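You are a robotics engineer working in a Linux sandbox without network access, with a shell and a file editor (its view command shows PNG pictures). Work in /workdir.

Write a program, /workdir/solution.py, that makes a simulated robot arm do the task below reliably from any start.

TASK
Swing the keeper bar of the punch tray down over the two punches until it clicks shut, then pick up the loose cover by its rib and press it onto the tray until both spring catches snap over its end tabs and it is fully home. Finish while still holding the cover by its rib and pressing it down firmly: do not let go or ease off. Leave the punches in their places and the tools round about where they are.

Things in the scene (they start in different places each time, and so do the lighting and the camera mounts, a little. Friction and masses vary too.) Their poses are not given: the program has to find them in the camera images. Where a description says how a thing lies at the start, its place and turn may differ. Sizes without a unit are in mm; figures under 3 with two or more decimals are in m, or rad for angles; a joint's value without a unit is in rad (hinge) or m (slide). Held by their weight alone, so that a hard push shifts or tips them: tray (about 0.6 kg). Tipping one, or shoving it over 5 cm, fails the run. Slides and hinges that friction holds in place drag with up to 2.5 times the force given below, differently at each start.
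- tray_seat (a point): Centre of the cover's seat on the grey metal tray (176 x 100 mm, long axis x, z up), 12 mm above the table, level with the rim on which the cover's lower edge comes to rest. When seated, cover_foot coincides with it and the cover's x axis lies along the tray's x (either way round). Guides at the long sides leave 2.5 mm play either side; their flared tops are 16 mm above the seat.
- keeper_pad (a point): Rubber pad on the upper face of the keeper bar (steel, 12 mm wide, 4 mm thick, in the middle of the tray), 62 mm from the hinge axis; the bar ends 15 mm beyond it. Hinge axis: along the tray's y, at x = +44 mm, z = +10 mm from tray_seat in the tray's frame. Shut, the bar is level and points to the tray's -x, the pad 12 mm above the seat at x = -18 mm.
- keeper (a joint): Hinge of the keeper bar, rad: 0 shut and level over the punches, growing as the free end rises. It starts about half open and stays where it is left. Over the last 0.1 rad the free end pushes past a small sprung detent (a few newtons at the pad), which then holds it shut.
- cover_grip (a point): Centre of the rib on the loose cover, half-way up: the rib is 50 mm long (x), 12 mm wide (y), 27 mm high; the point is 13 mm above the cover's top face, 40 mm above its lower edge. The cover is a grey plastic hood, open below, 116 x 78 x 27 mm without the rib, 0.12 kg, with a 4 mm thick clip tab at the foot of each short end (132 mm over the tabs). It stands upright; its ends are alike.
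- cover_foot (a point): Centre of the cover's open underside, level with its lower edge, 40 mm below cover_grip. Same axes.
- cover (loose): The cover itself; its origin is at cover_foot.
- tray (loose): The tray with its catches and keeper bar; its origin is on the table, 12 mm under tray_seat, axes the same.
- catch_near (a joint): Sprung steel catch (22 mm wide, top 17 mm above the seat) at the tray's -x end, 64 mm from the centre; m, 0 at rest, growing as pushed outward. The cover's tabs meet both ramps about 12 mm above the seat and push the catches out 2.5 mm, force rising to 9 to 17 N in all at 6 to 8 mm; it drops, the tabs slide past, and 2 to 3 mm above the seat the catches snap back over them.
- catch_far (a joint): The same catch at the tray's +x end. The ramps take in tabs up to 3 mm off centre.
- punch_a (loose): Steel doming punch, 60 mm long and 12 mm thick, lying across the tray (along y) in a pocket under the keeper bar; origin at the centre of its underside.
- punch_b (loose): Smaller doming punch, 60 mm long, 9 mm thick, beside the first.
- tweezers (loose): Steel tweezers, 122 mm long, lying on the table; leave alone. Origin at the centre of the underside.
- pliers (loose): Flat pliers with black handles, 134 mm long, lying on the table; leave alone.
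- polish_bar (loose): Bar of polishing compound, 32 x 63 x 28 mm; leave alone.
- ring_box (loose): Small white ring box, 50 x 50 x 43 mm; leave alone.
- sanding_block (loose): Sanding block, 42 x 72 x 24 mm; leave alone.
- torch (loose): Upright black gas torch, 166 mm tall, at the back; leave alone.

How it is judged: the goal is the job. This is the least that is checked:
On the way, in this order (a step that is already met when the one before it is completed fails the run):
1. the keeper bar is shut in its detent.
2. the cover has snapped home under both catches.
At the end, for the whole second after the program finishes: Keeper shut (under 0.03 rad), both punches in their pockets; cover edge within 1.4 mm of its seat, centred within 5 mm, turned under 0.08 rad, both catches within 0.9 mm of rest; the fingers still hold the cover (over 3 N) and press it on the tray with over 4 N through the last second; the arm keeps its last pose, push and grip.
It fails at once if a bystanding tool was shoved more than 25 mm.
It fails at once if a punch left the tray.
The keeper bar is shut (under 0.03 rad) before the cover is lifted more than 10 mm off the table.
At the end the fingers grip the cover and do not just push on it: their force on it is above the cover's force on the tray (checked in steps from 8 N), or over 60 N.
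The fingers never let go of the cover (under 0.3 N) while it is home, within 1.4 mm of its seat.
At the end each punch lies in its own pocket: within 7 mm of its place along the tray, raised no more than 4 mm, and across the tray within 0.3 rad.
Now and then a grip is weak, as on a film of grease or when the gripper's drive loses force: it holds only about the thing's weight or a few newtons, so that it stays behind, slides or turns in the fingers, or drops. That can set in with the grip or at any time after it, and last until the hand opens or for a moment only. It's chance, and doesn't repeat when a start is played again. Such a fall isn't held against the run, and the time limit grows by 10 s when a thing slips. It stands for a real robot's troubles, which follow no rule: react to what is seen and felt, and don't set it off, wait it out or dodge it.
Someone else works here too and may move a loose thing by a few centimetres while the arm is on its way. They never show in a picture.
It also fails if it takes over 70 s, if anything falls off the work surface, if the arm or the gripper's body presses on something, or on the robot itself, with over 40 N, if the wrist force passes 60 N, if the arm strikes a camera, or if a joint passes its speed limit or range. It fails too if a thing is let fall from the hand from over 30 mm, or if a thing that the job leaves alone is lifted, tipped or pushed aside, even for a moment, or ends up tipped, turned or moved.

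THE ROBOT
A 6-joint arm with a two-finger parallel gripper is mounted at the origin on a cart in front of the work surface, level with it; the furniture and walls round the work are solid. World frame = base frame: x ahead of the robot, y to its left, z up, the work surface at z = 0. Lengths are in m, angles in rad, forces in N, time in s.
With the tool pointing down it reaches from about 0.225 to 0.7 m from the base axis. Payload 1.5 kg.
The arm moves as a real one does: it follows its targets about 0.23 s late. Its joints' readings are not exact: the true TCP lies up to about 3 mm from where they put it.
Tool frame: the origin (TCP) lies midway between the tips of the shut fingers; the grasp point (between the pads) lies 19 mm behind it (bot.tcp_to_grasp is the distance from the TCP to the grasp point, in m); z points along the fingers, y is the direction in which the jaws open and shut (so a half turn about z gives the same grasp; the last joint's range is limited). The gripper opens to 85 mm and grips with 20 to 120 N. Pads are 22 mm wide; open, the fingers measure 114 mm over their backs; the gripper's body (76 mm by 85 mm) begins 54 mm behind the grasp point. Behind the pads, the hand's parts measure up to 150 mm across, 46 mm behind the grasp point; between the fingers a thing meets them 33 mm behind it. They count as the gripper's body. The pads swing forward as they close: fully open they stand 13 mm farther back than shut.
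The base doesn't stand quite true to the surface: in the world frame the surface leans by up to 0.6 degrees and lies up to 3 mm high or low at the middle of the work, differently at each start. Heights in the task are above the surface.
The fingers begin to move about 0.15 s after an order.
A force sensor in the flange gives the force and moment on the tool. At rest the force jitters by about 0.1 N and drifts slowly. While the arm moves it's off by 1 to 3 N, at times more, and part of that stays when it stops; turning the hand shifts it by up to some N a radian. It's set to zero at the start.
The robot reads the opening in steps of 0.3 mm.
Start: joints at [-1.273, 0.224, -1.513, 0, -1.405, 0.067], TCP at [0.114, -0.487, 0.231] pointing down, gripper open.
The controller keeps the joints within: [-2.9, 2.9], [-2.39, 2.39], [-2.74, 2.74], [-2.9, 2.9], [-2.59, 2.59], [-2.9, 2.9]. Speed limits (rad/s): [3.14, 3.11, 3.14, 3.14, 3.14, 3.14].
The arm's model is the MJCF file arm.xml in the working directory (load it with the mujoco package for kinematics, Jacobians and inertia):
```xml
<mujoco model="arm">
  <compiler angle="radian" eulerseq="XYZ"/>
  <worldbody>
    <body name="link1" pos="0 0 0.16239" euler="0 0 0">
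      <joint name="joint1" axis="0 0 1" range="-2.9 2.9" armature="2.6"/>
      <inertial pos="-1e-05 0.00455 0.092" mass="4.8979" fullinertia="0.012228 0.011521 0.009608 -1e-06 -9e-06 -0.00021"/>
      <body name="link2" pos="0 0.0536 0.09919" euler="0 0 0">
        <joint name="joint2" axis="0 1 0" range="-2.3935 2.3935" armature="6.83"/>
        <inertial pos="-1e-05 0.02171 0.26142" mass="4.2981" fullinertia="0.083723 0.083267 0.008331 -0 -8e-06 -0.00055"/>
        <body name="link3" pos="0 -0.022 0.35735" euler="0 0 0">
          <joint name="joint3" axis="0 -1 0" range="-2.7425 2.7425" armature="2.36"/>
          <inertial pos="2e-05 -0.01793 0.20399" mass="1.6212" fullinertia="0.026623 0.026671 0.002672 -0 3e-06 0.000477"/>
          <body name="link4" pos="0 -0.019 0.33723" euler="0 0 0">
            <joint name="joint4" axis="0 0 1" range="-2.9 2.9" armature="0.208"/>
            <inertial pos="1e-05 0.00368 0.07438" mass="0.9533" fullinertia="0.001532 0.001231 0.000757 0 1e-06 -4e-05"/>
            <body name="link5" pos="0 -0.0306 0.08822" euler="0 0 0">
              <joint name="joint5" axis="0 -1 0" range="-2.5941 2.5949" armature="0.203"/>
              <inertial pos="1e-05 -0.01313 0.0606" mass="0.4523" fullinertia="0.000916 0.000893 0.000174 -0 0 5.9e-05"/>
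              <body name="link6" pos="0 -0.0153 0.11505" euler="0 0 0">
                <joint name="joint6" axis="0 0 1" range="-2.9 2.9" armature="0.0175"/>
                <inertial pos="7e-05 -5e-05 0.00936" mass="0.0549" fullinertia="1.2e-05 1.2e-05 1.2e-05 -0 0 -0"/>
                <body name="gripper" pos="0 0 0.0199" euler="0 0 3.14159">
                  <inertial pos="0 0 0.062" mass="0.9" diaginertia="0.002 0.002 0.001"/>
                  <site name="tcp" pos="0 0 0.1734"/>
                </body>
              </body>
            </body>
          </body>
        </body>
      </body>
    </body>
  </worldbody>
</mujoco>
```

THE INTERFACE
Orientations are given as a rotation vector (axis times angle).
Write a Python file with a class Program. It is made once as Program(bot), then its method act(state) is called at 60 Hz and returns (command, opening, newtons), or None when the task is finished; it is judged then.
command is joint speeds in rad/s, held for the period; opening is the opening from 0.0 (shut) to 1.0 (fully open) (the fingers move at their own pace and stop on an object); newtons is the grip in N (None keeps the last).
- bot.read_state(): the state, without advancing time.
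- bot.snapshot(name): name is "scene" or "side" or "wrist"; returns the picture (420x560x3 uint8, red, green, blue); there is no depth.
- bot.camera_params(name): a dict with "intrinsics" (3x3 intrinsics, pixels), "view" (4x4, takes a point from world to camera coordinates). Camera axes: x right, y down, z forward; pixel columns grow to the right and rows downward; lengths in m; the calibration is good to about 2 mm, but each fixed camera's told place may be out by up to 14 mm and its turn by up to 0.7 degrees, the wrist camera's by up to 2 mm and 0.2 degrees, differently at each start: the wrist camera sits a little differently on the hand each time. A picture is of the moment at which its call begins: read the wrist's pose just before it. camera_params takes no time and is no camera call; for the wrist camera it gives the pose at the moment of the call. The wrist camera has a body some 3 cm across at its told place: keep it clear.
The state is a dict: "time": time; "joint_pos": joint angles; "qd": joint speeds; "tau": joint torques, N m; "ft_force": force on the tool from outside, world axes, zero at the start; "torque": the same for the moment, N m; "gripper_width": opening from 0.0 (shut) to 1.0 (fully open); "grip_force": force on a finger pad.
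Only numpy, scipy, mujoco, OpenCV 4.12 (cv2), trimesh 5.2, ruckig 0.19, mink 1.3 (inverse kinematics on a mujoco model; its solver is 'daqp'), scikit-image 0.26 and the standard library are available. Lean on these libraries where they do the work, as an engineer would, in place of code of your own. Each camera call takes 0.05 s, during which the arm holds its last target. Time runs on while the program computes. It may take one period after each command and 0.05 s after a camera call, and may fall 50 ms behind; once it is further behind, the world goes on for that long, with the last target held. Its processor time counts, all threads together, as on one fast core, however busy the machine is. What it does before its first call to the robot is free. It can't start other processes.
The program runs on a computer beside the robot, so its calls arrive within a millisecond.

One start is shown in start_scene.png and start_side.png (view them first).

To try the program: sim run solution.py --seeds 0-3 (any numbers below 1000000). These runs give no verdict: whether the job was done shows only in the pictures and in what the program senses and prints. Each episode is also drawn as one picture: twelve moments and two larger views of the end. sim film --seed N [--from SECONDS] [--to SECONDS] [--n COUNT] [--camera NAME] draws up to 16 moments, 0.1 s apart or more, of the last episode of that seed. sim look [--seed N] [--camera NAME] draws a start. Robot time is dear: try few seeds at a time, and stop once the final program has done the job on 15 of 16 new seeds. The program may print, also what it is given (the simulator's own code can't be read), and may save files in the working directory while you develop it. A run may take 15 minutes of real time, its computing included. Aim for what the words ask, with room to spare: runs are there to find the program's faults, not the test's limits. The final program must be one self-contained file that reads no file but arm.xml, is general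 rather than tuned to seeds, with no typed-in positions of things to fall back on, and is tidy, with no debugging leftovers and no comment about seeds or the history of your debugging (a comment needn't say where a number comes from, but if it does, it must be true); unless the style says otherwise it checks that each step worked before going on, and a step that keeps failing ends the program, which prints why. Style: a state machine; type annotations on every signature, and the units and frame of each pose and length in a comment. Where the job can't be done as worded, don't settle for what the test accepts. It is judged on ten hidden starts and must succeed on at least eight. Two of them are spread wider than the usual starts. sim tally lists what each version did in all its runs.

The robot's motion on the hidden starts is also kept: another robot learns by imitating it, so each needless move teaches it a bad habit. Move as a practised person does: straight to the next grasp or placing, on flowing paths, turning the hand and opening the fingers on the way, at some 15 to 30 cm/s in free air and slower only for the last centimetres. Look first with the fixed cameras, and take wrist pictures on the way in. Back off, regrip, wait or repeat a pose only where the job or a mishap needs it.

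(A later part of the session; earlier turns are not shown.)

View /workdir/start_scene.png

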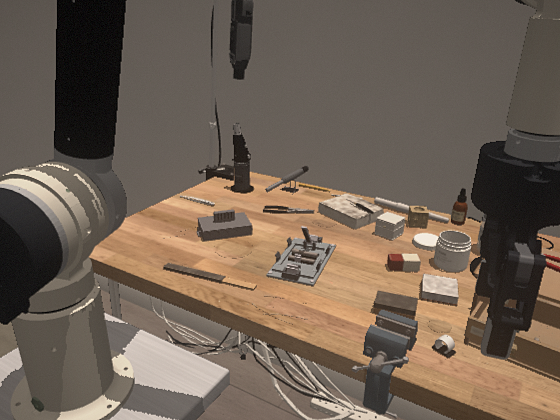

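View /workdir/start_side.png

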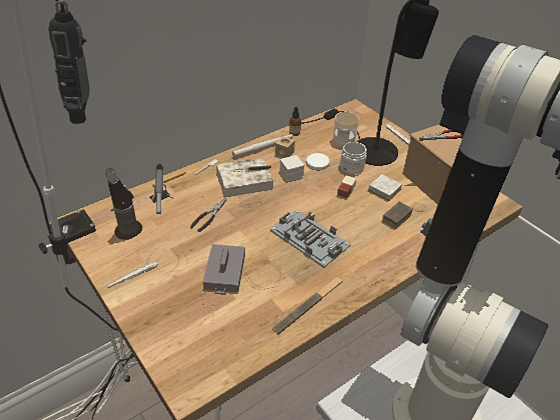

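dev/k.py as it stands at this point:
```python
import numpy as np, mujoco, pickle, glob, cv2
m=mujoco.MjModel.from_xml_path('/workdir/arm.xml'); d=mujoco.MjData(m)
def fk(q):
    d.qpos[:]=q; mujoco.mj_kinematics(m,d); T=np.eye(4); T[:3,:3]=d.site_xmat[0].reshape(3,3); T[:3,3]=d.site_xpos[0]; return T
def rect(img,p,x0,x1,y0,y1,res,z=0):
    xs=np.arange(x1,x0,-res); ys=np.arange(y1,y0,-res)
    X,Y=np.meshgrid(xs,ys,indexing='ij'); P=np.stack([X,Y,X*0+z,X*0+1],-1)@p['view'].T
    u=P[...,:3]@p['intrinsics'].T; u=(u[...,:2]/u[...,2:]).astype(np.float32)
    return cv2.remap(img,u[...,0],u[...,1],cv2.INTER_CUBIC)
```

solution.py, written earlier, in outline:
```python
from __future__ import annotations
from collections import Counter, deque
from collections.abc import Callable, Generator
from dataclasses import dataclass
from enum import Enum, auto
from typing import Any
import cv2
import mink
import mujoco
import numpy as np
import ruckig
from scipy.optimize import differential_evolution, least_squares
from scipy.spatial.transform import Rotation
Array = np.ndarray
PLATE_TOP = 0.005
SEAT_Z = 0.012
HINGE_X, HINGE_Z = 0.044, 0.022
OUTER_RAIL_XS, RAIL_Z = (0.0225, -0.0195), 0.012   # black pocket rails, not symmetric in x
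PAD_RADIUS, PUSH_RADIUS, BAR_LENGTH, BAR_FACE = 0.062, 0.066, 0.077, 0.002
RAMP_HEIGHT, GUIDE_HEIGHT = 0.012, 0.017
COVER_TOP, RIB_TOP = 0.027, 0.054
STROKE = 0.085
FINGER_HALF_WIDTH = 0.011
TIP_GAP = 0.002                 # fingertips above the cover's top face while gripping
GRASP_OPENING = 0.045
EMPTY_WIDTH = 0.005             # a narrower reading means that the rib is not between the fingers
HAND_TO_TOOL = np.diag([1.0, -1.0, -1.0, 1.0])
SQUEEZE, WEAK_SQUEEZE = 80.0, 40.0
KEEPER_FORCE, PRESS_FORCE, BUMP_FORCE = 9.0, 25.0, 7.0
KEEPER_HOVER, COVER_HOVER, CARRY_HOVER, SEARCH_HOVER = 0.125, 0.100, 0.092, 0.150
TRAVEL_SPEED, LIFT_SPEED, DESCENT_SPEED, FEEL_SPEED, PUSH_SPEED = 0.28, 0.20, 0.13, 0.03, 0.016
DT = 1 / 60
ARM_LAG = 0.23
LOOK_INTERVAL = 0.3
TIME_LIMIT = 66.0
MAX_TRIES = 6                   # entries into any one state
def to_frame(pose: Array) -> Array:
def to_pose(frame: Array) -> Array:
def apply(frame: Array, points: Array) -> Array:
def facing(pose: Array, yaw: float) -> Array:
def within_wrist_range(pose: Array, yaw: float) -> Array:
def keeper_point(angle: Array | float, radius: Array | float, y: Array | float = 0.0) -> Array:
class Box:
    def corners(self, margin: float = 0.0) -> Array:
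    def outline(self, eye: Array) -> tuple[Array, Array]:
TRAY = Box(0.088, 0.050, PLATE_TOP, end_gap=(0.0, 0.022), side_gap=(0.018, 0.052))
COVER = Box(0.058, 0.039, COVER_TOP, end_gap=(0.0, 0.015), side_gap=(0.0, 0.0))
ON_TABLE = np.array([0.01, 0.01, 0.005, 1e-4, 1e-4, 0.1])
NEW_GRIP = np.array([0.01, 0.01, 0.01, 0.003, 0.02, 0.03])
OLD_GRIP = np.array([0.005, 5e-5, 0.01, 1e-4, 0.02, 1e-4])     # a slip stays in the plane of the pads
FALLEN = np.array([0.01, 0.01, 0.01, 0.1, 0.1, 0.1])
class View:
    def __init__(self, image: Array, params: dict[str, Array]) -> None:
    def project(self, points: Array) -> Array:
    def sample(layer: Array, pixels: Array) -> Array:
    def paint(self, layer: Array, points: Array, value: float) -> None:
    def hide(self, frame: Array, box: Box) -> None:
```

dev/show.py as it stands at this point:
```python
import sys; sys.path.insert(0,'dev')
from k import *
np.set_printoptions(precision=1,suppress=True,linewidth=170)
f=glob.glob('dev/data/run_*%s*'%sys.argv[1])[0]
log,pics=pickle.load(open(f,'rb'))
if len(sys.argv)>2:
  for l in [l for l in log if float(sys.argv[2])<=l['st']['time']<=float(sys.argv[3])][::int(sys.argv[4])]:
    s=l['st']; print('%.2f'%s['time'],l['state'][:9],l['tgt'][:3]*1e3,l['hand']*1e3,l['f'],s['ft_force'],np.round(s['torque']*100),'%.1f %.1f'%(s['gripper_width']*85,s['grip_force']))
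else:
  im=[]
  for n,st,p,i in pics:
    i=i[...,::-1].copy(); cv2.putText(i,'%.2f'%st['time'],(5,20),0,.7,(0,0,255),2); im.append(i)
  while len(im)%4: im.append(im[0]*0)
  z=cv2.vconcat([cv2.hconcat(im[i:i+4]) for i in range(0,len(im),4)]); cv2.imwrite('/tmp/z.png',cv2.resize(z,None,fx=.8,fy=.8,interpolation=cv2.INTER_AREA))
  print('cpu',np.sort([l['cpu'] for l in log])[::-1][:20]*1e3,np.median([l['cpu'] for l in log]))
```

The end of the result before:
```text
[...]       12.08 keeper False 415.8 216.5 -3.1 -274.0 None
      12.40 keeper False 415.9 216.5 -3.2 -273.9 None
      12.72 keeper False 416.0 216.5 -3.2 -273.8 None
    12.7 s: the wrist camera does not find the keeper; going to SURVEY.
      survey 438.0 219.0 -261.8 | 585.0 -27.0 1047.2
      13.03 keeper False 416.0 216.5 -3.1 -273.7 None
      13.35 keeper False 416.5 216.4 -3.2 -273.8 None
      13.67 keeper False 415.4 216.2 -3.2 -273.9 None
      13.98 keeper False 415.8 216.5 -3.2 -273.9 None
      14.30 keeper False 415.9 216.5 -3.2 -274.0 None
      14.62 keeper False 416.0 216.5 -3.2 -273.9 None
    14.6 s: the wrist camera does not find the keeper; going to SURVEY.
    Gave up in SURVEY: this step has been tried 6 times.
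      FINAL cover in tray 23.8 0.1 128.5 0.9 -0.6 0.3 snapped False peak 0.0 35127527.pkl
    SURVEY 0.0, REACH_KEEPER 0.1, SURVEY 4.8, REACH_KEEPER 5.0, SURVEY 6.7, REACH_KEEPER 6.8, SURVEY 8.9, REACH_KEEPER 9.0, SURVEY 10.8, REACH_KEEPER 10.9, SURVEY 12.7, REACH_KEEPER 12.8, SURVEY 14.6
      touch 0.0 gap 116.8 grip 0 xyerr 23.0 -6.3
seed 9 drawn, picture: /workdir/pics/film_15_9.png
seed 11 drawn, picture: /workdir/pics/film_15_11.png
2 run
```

```bash
cd /workdir; cat > dev/pp.py <<'E'
import sys; sys.path.insert(0,'dev'); sys.path.insert(0,'.')
from k import *; import solution as S
im=[]
for a in sys.argv[1:]:
  key,t0,t1=a.split(':'); log,pics=pickle.load(open(glob.glob('dev/data/run_*%s*'%key)[0],'rb'))
  for n,st,p,i in pics:
    if float(t0)<=st['time']<=float(t1):
        l=next((l for l in log if l['st']['time']>st['time']),log[-1]); v=S.View(i,p); i=i[...,::-1].copy()
        for T,b in ((l['tray'],S.TRAY),(l['cover'],S.COVER)):
            for u in v.project(S.apply(S.to_frame(T),b.corners())): cv2.circle(i,tuple(u.round().astype(int).clip(-999,999)),2,(0,255,0) if b is S.TRAY else (0,0,255),-1)
        cv2.putText(i,'%.2f'%st['time'],(5,20),0,.7,(0,0,255),2); im.append(i)
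while len(im)%3: im.append(im[0]*0)
cv2.imwrite('/tmp/z.png',cv2.vconcat([cv2.hconcat(im[i:i+3]) for i in range(0,len(im),3)]))
E
python dev/pp.py 35127527:2:4.3 36352137:9:17.2; python dev/show.py 36352137 11.8 13.3 6;python dev/show.py 36352137 17.1 18.2 4
```

View /tmp/z.png

```text
11.80 REACH_COV [517.8  18.8  42.7] [518.5  18.9  50.6 -92.4  62.5 955.1] [-0.1] [-6.2  5.3 -0.5] [  3.  -3. -11.] 45.1 0.0
11.90 REACH_COV [517.8  18.8  39.7] [519.5  19.1  48.2 -93.4  60.8 955.5] [0.] [-6.1  4.2 -0.4] [  4.  -2. -10.] 45.1 0.0
12.00 REACH_COV [517.8  18.8  36.7] [520.5  19.4  45.8 -94.4  59.2 956.1] [0.4] [-5.6  4.2  0.3] [  4.  -2. -10.] 45.1 0.0
12.10 GRASP [517.8  18.8  35.6] [520.8  19.5  43.  -94.5  58.3 955. ] [-0.1] [-6.   5.  -0.3] [  4.  -3. -10.] 45.1 0.0
12.20 GRASP [517.8  18.8  35.6] [519.5  19.4  39.4 -92.4  59.7 954.4] [-0.2] [-5.8  4.4 -0.7] [  5.  -2. -11.] 43.6 0.0
12.30 GRASP [517.8  18.8  35.6] [518.7  19.4  37.4 -91.3  60.5 954. ] [-0.2] [-5.5  4.7 -0.4] [  5.  -2. -11.] 29.3 0.0
12.40 GRASP [517.8  18.8  35.6] [518.6  19.4  36.7 -91.1  60.5 953.7] [0.] [-5.6  4.7 -0.4] [  4.  -2. -11.] 14.2 0.0
12.50 LIFT [517.8  18.8  36.6] [518.9  19.4  36.8 -91.8  59.9 953.4] [10.2] [-5.7  4.3  9.9] [ -2.   2. -15.] 10.3 80.3
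12.60 LIFT [517.8  18.8  44.5] [518.9  19.4  36.8 -91.8  59.9 953.4] [10.3] [-5.6  4.1  9.8] [ -2.   3. -16.] 10.3 80.3
12.70 LIFT [517.8  18.8  60.9] [518.8  19.4  36.7 -91.6  60.  953.5] [6.1] [-5.1  4.   4.2] [ -5. -13. -14.] 11.2 47.6
12.80 SET_DOWN [518.   18.1  79.2] [515.6  18.6  39.7 -86.1  66.9 953.4] [-3.6] [-6.6  4.7 -3.8] [  8.   0. -11.] 11.2 37.5
12.90 SET_DOWN [518.1  17.9  90.8] [514.2  17.6  52.8 -84.8  71.6 953.5] [-2.4] [-6.9  4.3 -2.1] [  8.   0. -11.] 11.2 37.1
13.00 SET_DOWN [518.2  18.2  93.4] [516.8  17.4  69.7 -89.9  66.8 948.2] [-0.9] [-5.2  4.9 -1.5] [ 7. -6. -9.] 11.2 37.1
13.10 SET_DOWN [518.2  18.6  89.4] [517.8  17.6  82.1 -91.3  64.5 946.2] [-1.3] [-6.6  5.3 -1.6] [  8.  -2. -10.] 11.2 37.1
13.20 SET_DOWN [518.2  18.6  87.3] [518.5  17.9  87.8 -92.4  62.6 948.7] [-1.1] [-6.4  4.  -1.4] [  8.  -4. -11.] 11.2 37.1
17.10 CARRY [553.1 -67.   74.4] [547.2 -45.9  96.3 -27.9   6.  367.6] [-0.] [-2.8  5.  -1.4] [-5. -8. -5.] 10.3 78.7
17.22 SNAP [553.5 -68.   66. ] [549.2 -57.2  89.5 -13.9   5.6 272.5] [1.4] [-4.2  4.5 -1. ] [-6. -1. -6.] 10.3 78.7
17.28 SNAP [553.9 -68.6  59.7] [550.2 -61.1  84.   -9.1   4.6 238.1] [0.3] [-2.9  3.7 -1.8] [-6. -2. -6.] 10.3 78.7
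17.35 SNAP [553.9 -68.8  56.9] [551.6 -63.7  78.3  -6.1   1.9 214.4] [0.3] [-3.6  3.3 -1.8] [-4. -1. -5.] 10.3 78.7
17.42 SNAP [553.9 -68.8  55.8] [553.2 -65.5  72.3  -4.2  -0.5 198.2] [0.9] [-2.2  2.8 -1.4] [-3. -2. -5.] 10.3 78.7
17.48 SNAP [553.9 -68.8  54.7] [554.3 -66.7  67.   -2.9  -1.5 187.5] [1.2] [-3.3  4.8 -1.3] [-4. -2. -5.] 10.3 78.7
17.55 SNAP [553.9 -68.8  53.6] [555.1 -67.5  63.3  -2.2  -2.5 180.8] [0.6] [-2.7  4.1 -1.3] [-2. -1. -5.] 10.3 78.7
17.62 SNAP [553.9 -68.8  52.6] [555.9 -68.   60.8  -1.9  -3.7 176.8] [0.8] [-2.7  4.7 -1.7] [-4. -2. -5.] 10.3 78.7
17.68 SNAP [553.9 -68.8  51.5] [556.6 -68.4  59.3  -2.1  -5.4 174.6] [4.9] [-3.2  4.6  3.7] [  8. -16.  -3.] 10.3 79.3
17.75 SNAP [553.9 -68.8  50.5] [557.5 -68.7  58.6  -2.6  -7.6 173.4] [11.1] [-4.5  5.1  9.1] [ 19. -29.   1.] 10.3 80.1
17.82 BACK_OFF [553.9 -68.8  49.6] [558.2 -68.9  58.1  -3.1  -9.5 172.7] [14.7] [-5.6  5.3 12.8] [ 24. -36.   2.] 10.3 80.6
17.88 BACK_OFF [553.9 -68.8  50.3] [558.7 -69.   57.7  -3.4 -11.  172.4] [18.4] [-6.2  5.4 16.8] [ 30. -41.   3.] 10.3 81.3
17.95 BACK_OFF [553.9 -68.8  54.8] [559.2 -69.   57.3  -3.8 -12.3 172.3] [22.] [-6.3  5.6 19.9] [ 39. -49.   6.] 10.3 81.7
18.02 BACK_OFF [553.9 -68.8  63.2] [560.  -69.1  57.1  -4.4 -14.6 171.6] [17.8] [-3.1  3.9 15.6] [ -2. -93.  -9.] 10.3 81.1
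18.08 BACK_OFF [553.9 -68.8  73.8] [560.  -69.1  57.1  -4.4 -14.7 171.6] [17.1] [-1.7  3.7 15. ] [  -3. -126.  -11.] 10.3 81.0
18.15 BACK_OFF [553.9 -68.8  83.7] [559.7 -69.1  57.4  -4.1 -13.9 171.6] [13.6] [-0.7  4.4 10.4] [   5. -129.   -9.] 10.3 80.6
```

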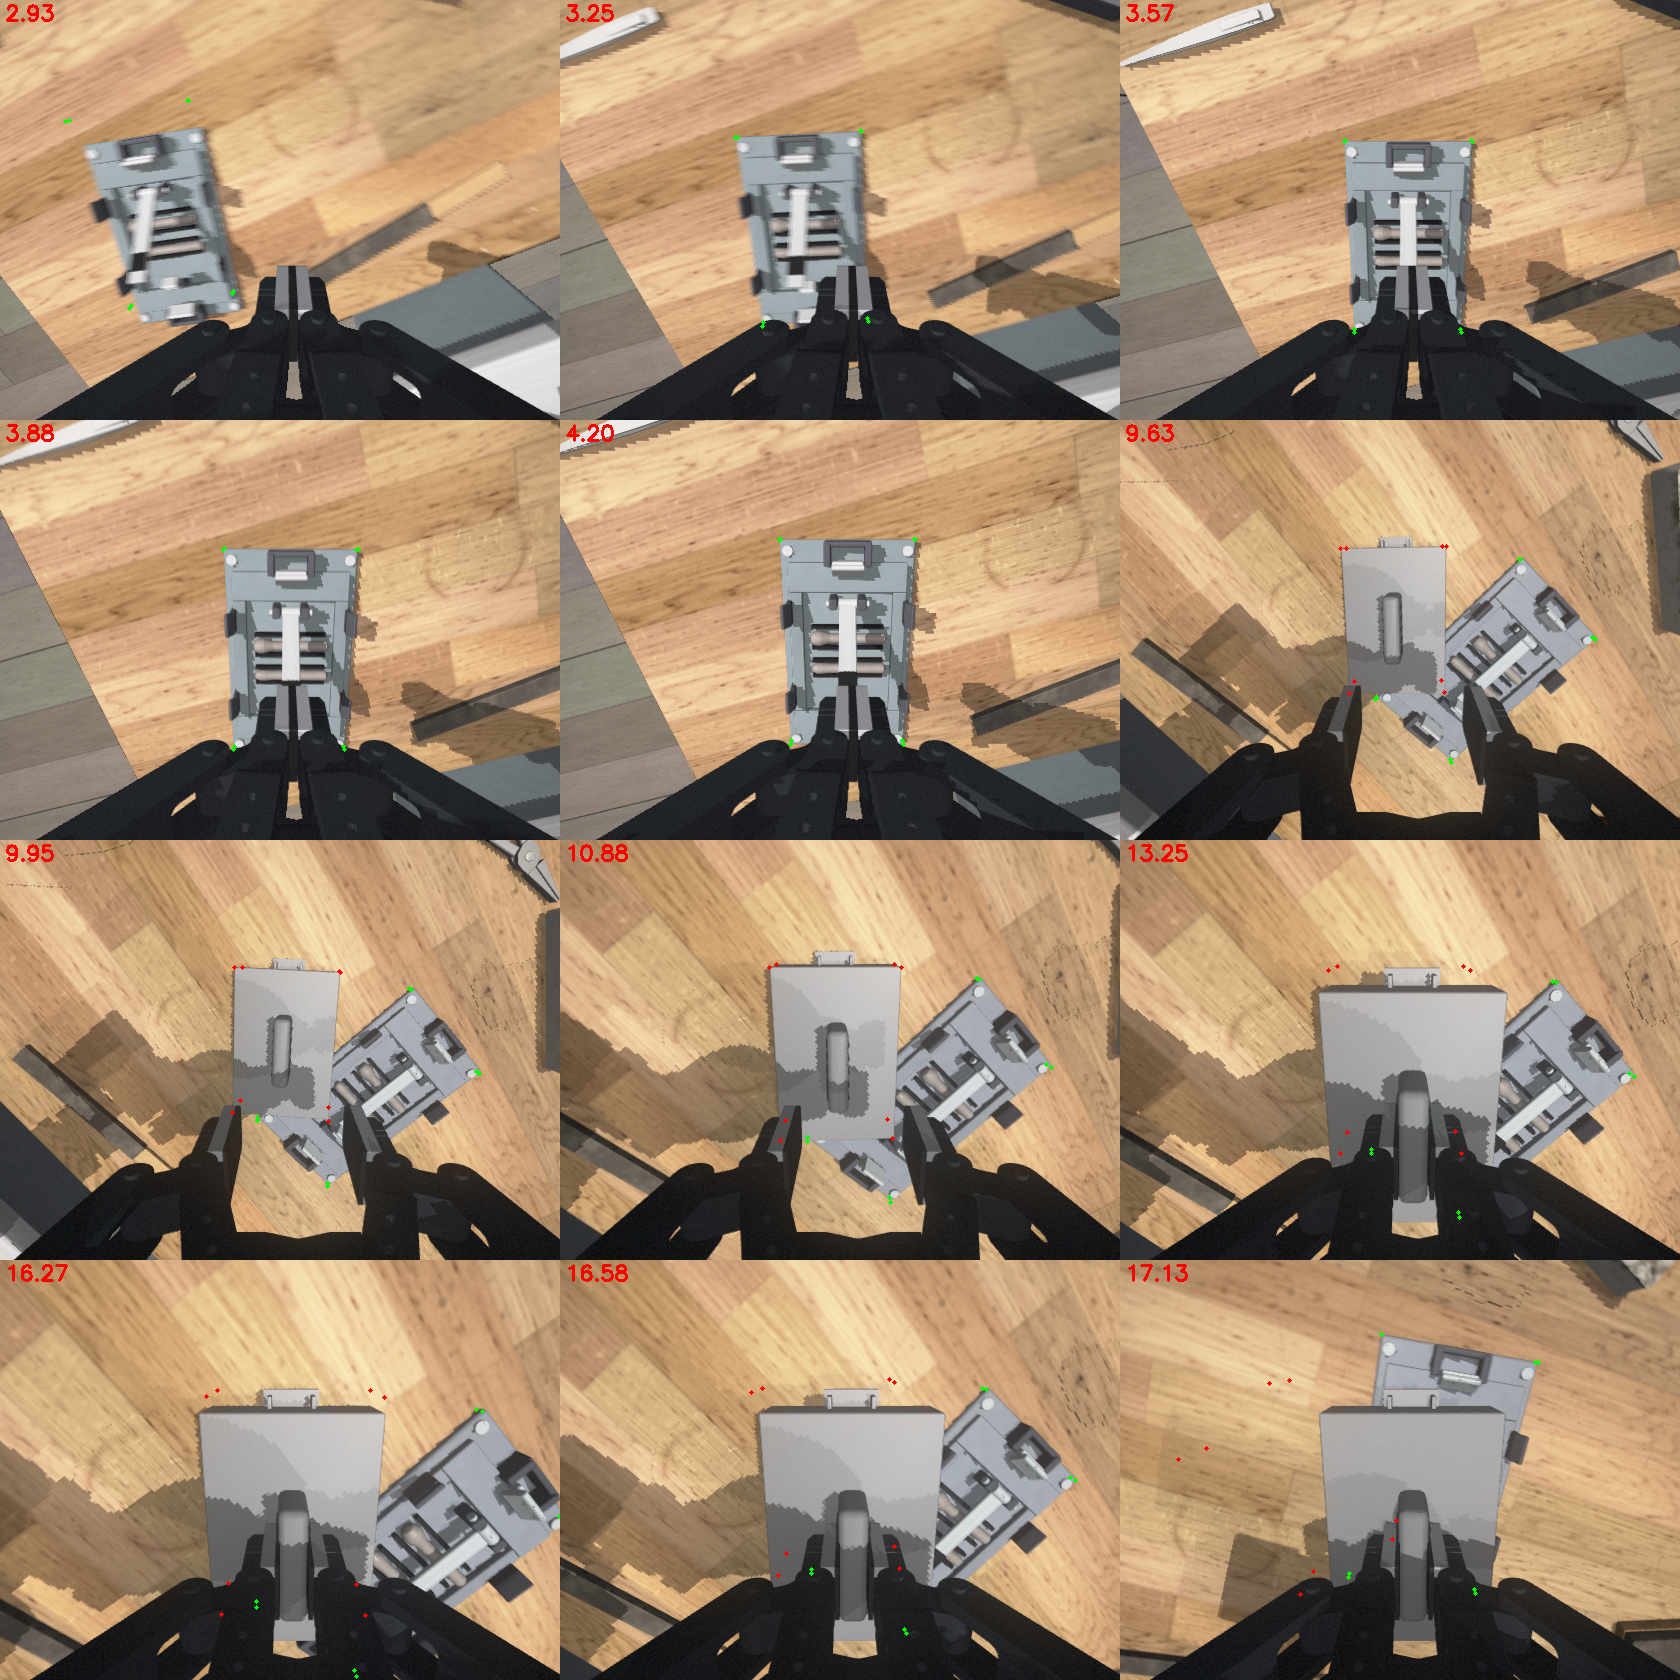

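```bash
cd /workdir; cat > dev/jerr.py <<'E'
import sys; sys.path.insert(0,'dev')
from k import *
from scipy.signal import lfilter
def load(key):
    log,pics=pickle.load(open(glob.glob('dev/data/run_*%s*'%key)[0],'rb')); log=log[:-1]
    t=np.array([l['st']['time'] for l in log]); q=np.array([l['st']['joint_pos'] for l in log]); u=np.array([l['c'][0] for l in log])
    t1=np.r_[t[1:],t[-1]+1/60]; qc=q[0]+np.vstack([np.zeros(6),np.cumsum(u,0)/60]); tt=np.arange(0,t[-1],1/600); tk=np.c_[t1-1/60+1e-4,t1].ravel()
    c=np.stack([np.interp(tt,tk,np.c_[qc[:-1,j],qc[1:,j]].ravel())-q[0,j] for j in range(6)],1)
    return log,t,q,tt,c
def model(t,tt,c,d=.092,tau=.125):
    a=np.exp(-1/600/tau); return np.stack([np.interp(t,tt,lfilter([1-a],[1,-a],np.interp(tt-d,tt,c[:,j]))) for j in range(6)],1)
if __name__=='__main__':
  o=[]
  for key in sys.argv[1:]:
    log,t,q,tt,c=load(key); qm=model(t,tt,c); e=qm+q[0]-q; v=np.gradient(qm,t,axis=0)
    im=np.full((800,1900,3),255,np.uint8); sx=1900/t[-1]
    def pl(x,y,c): cv2.polylines(im,[np.c_[x,y].astype(np.int32)],False,c,1,cv2.LINE_AA)
    for i,j in enumerate((0,1,2,4)):
        y0=100+200*i
        for k in (-5,0,5): pl([0,1900],[y0+k*10]*2,(200,200,200))
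        pl(t*sx,y0-e[:,j]*1e4,(0,0,255)); pl(t*sx,y0-v[:,j]*300,(255,0,0))
    for i in range(1,len(log)):
        if log[i]['state']!=log[i-1]['state']: cv2.putText(im,log[i]['state'],(int(t[i]*sx),15+i%3*14),0,.4,(0,0,0)); pl([t[i]*sx]*2,[0,800],(230,230,230))
    o.append(im)
  cv2.imwrite('/tmp/z.png',cv2.vconcat(o))
E
python dev/jerr.py 36352137 38883612
```

View /tmp/z.png

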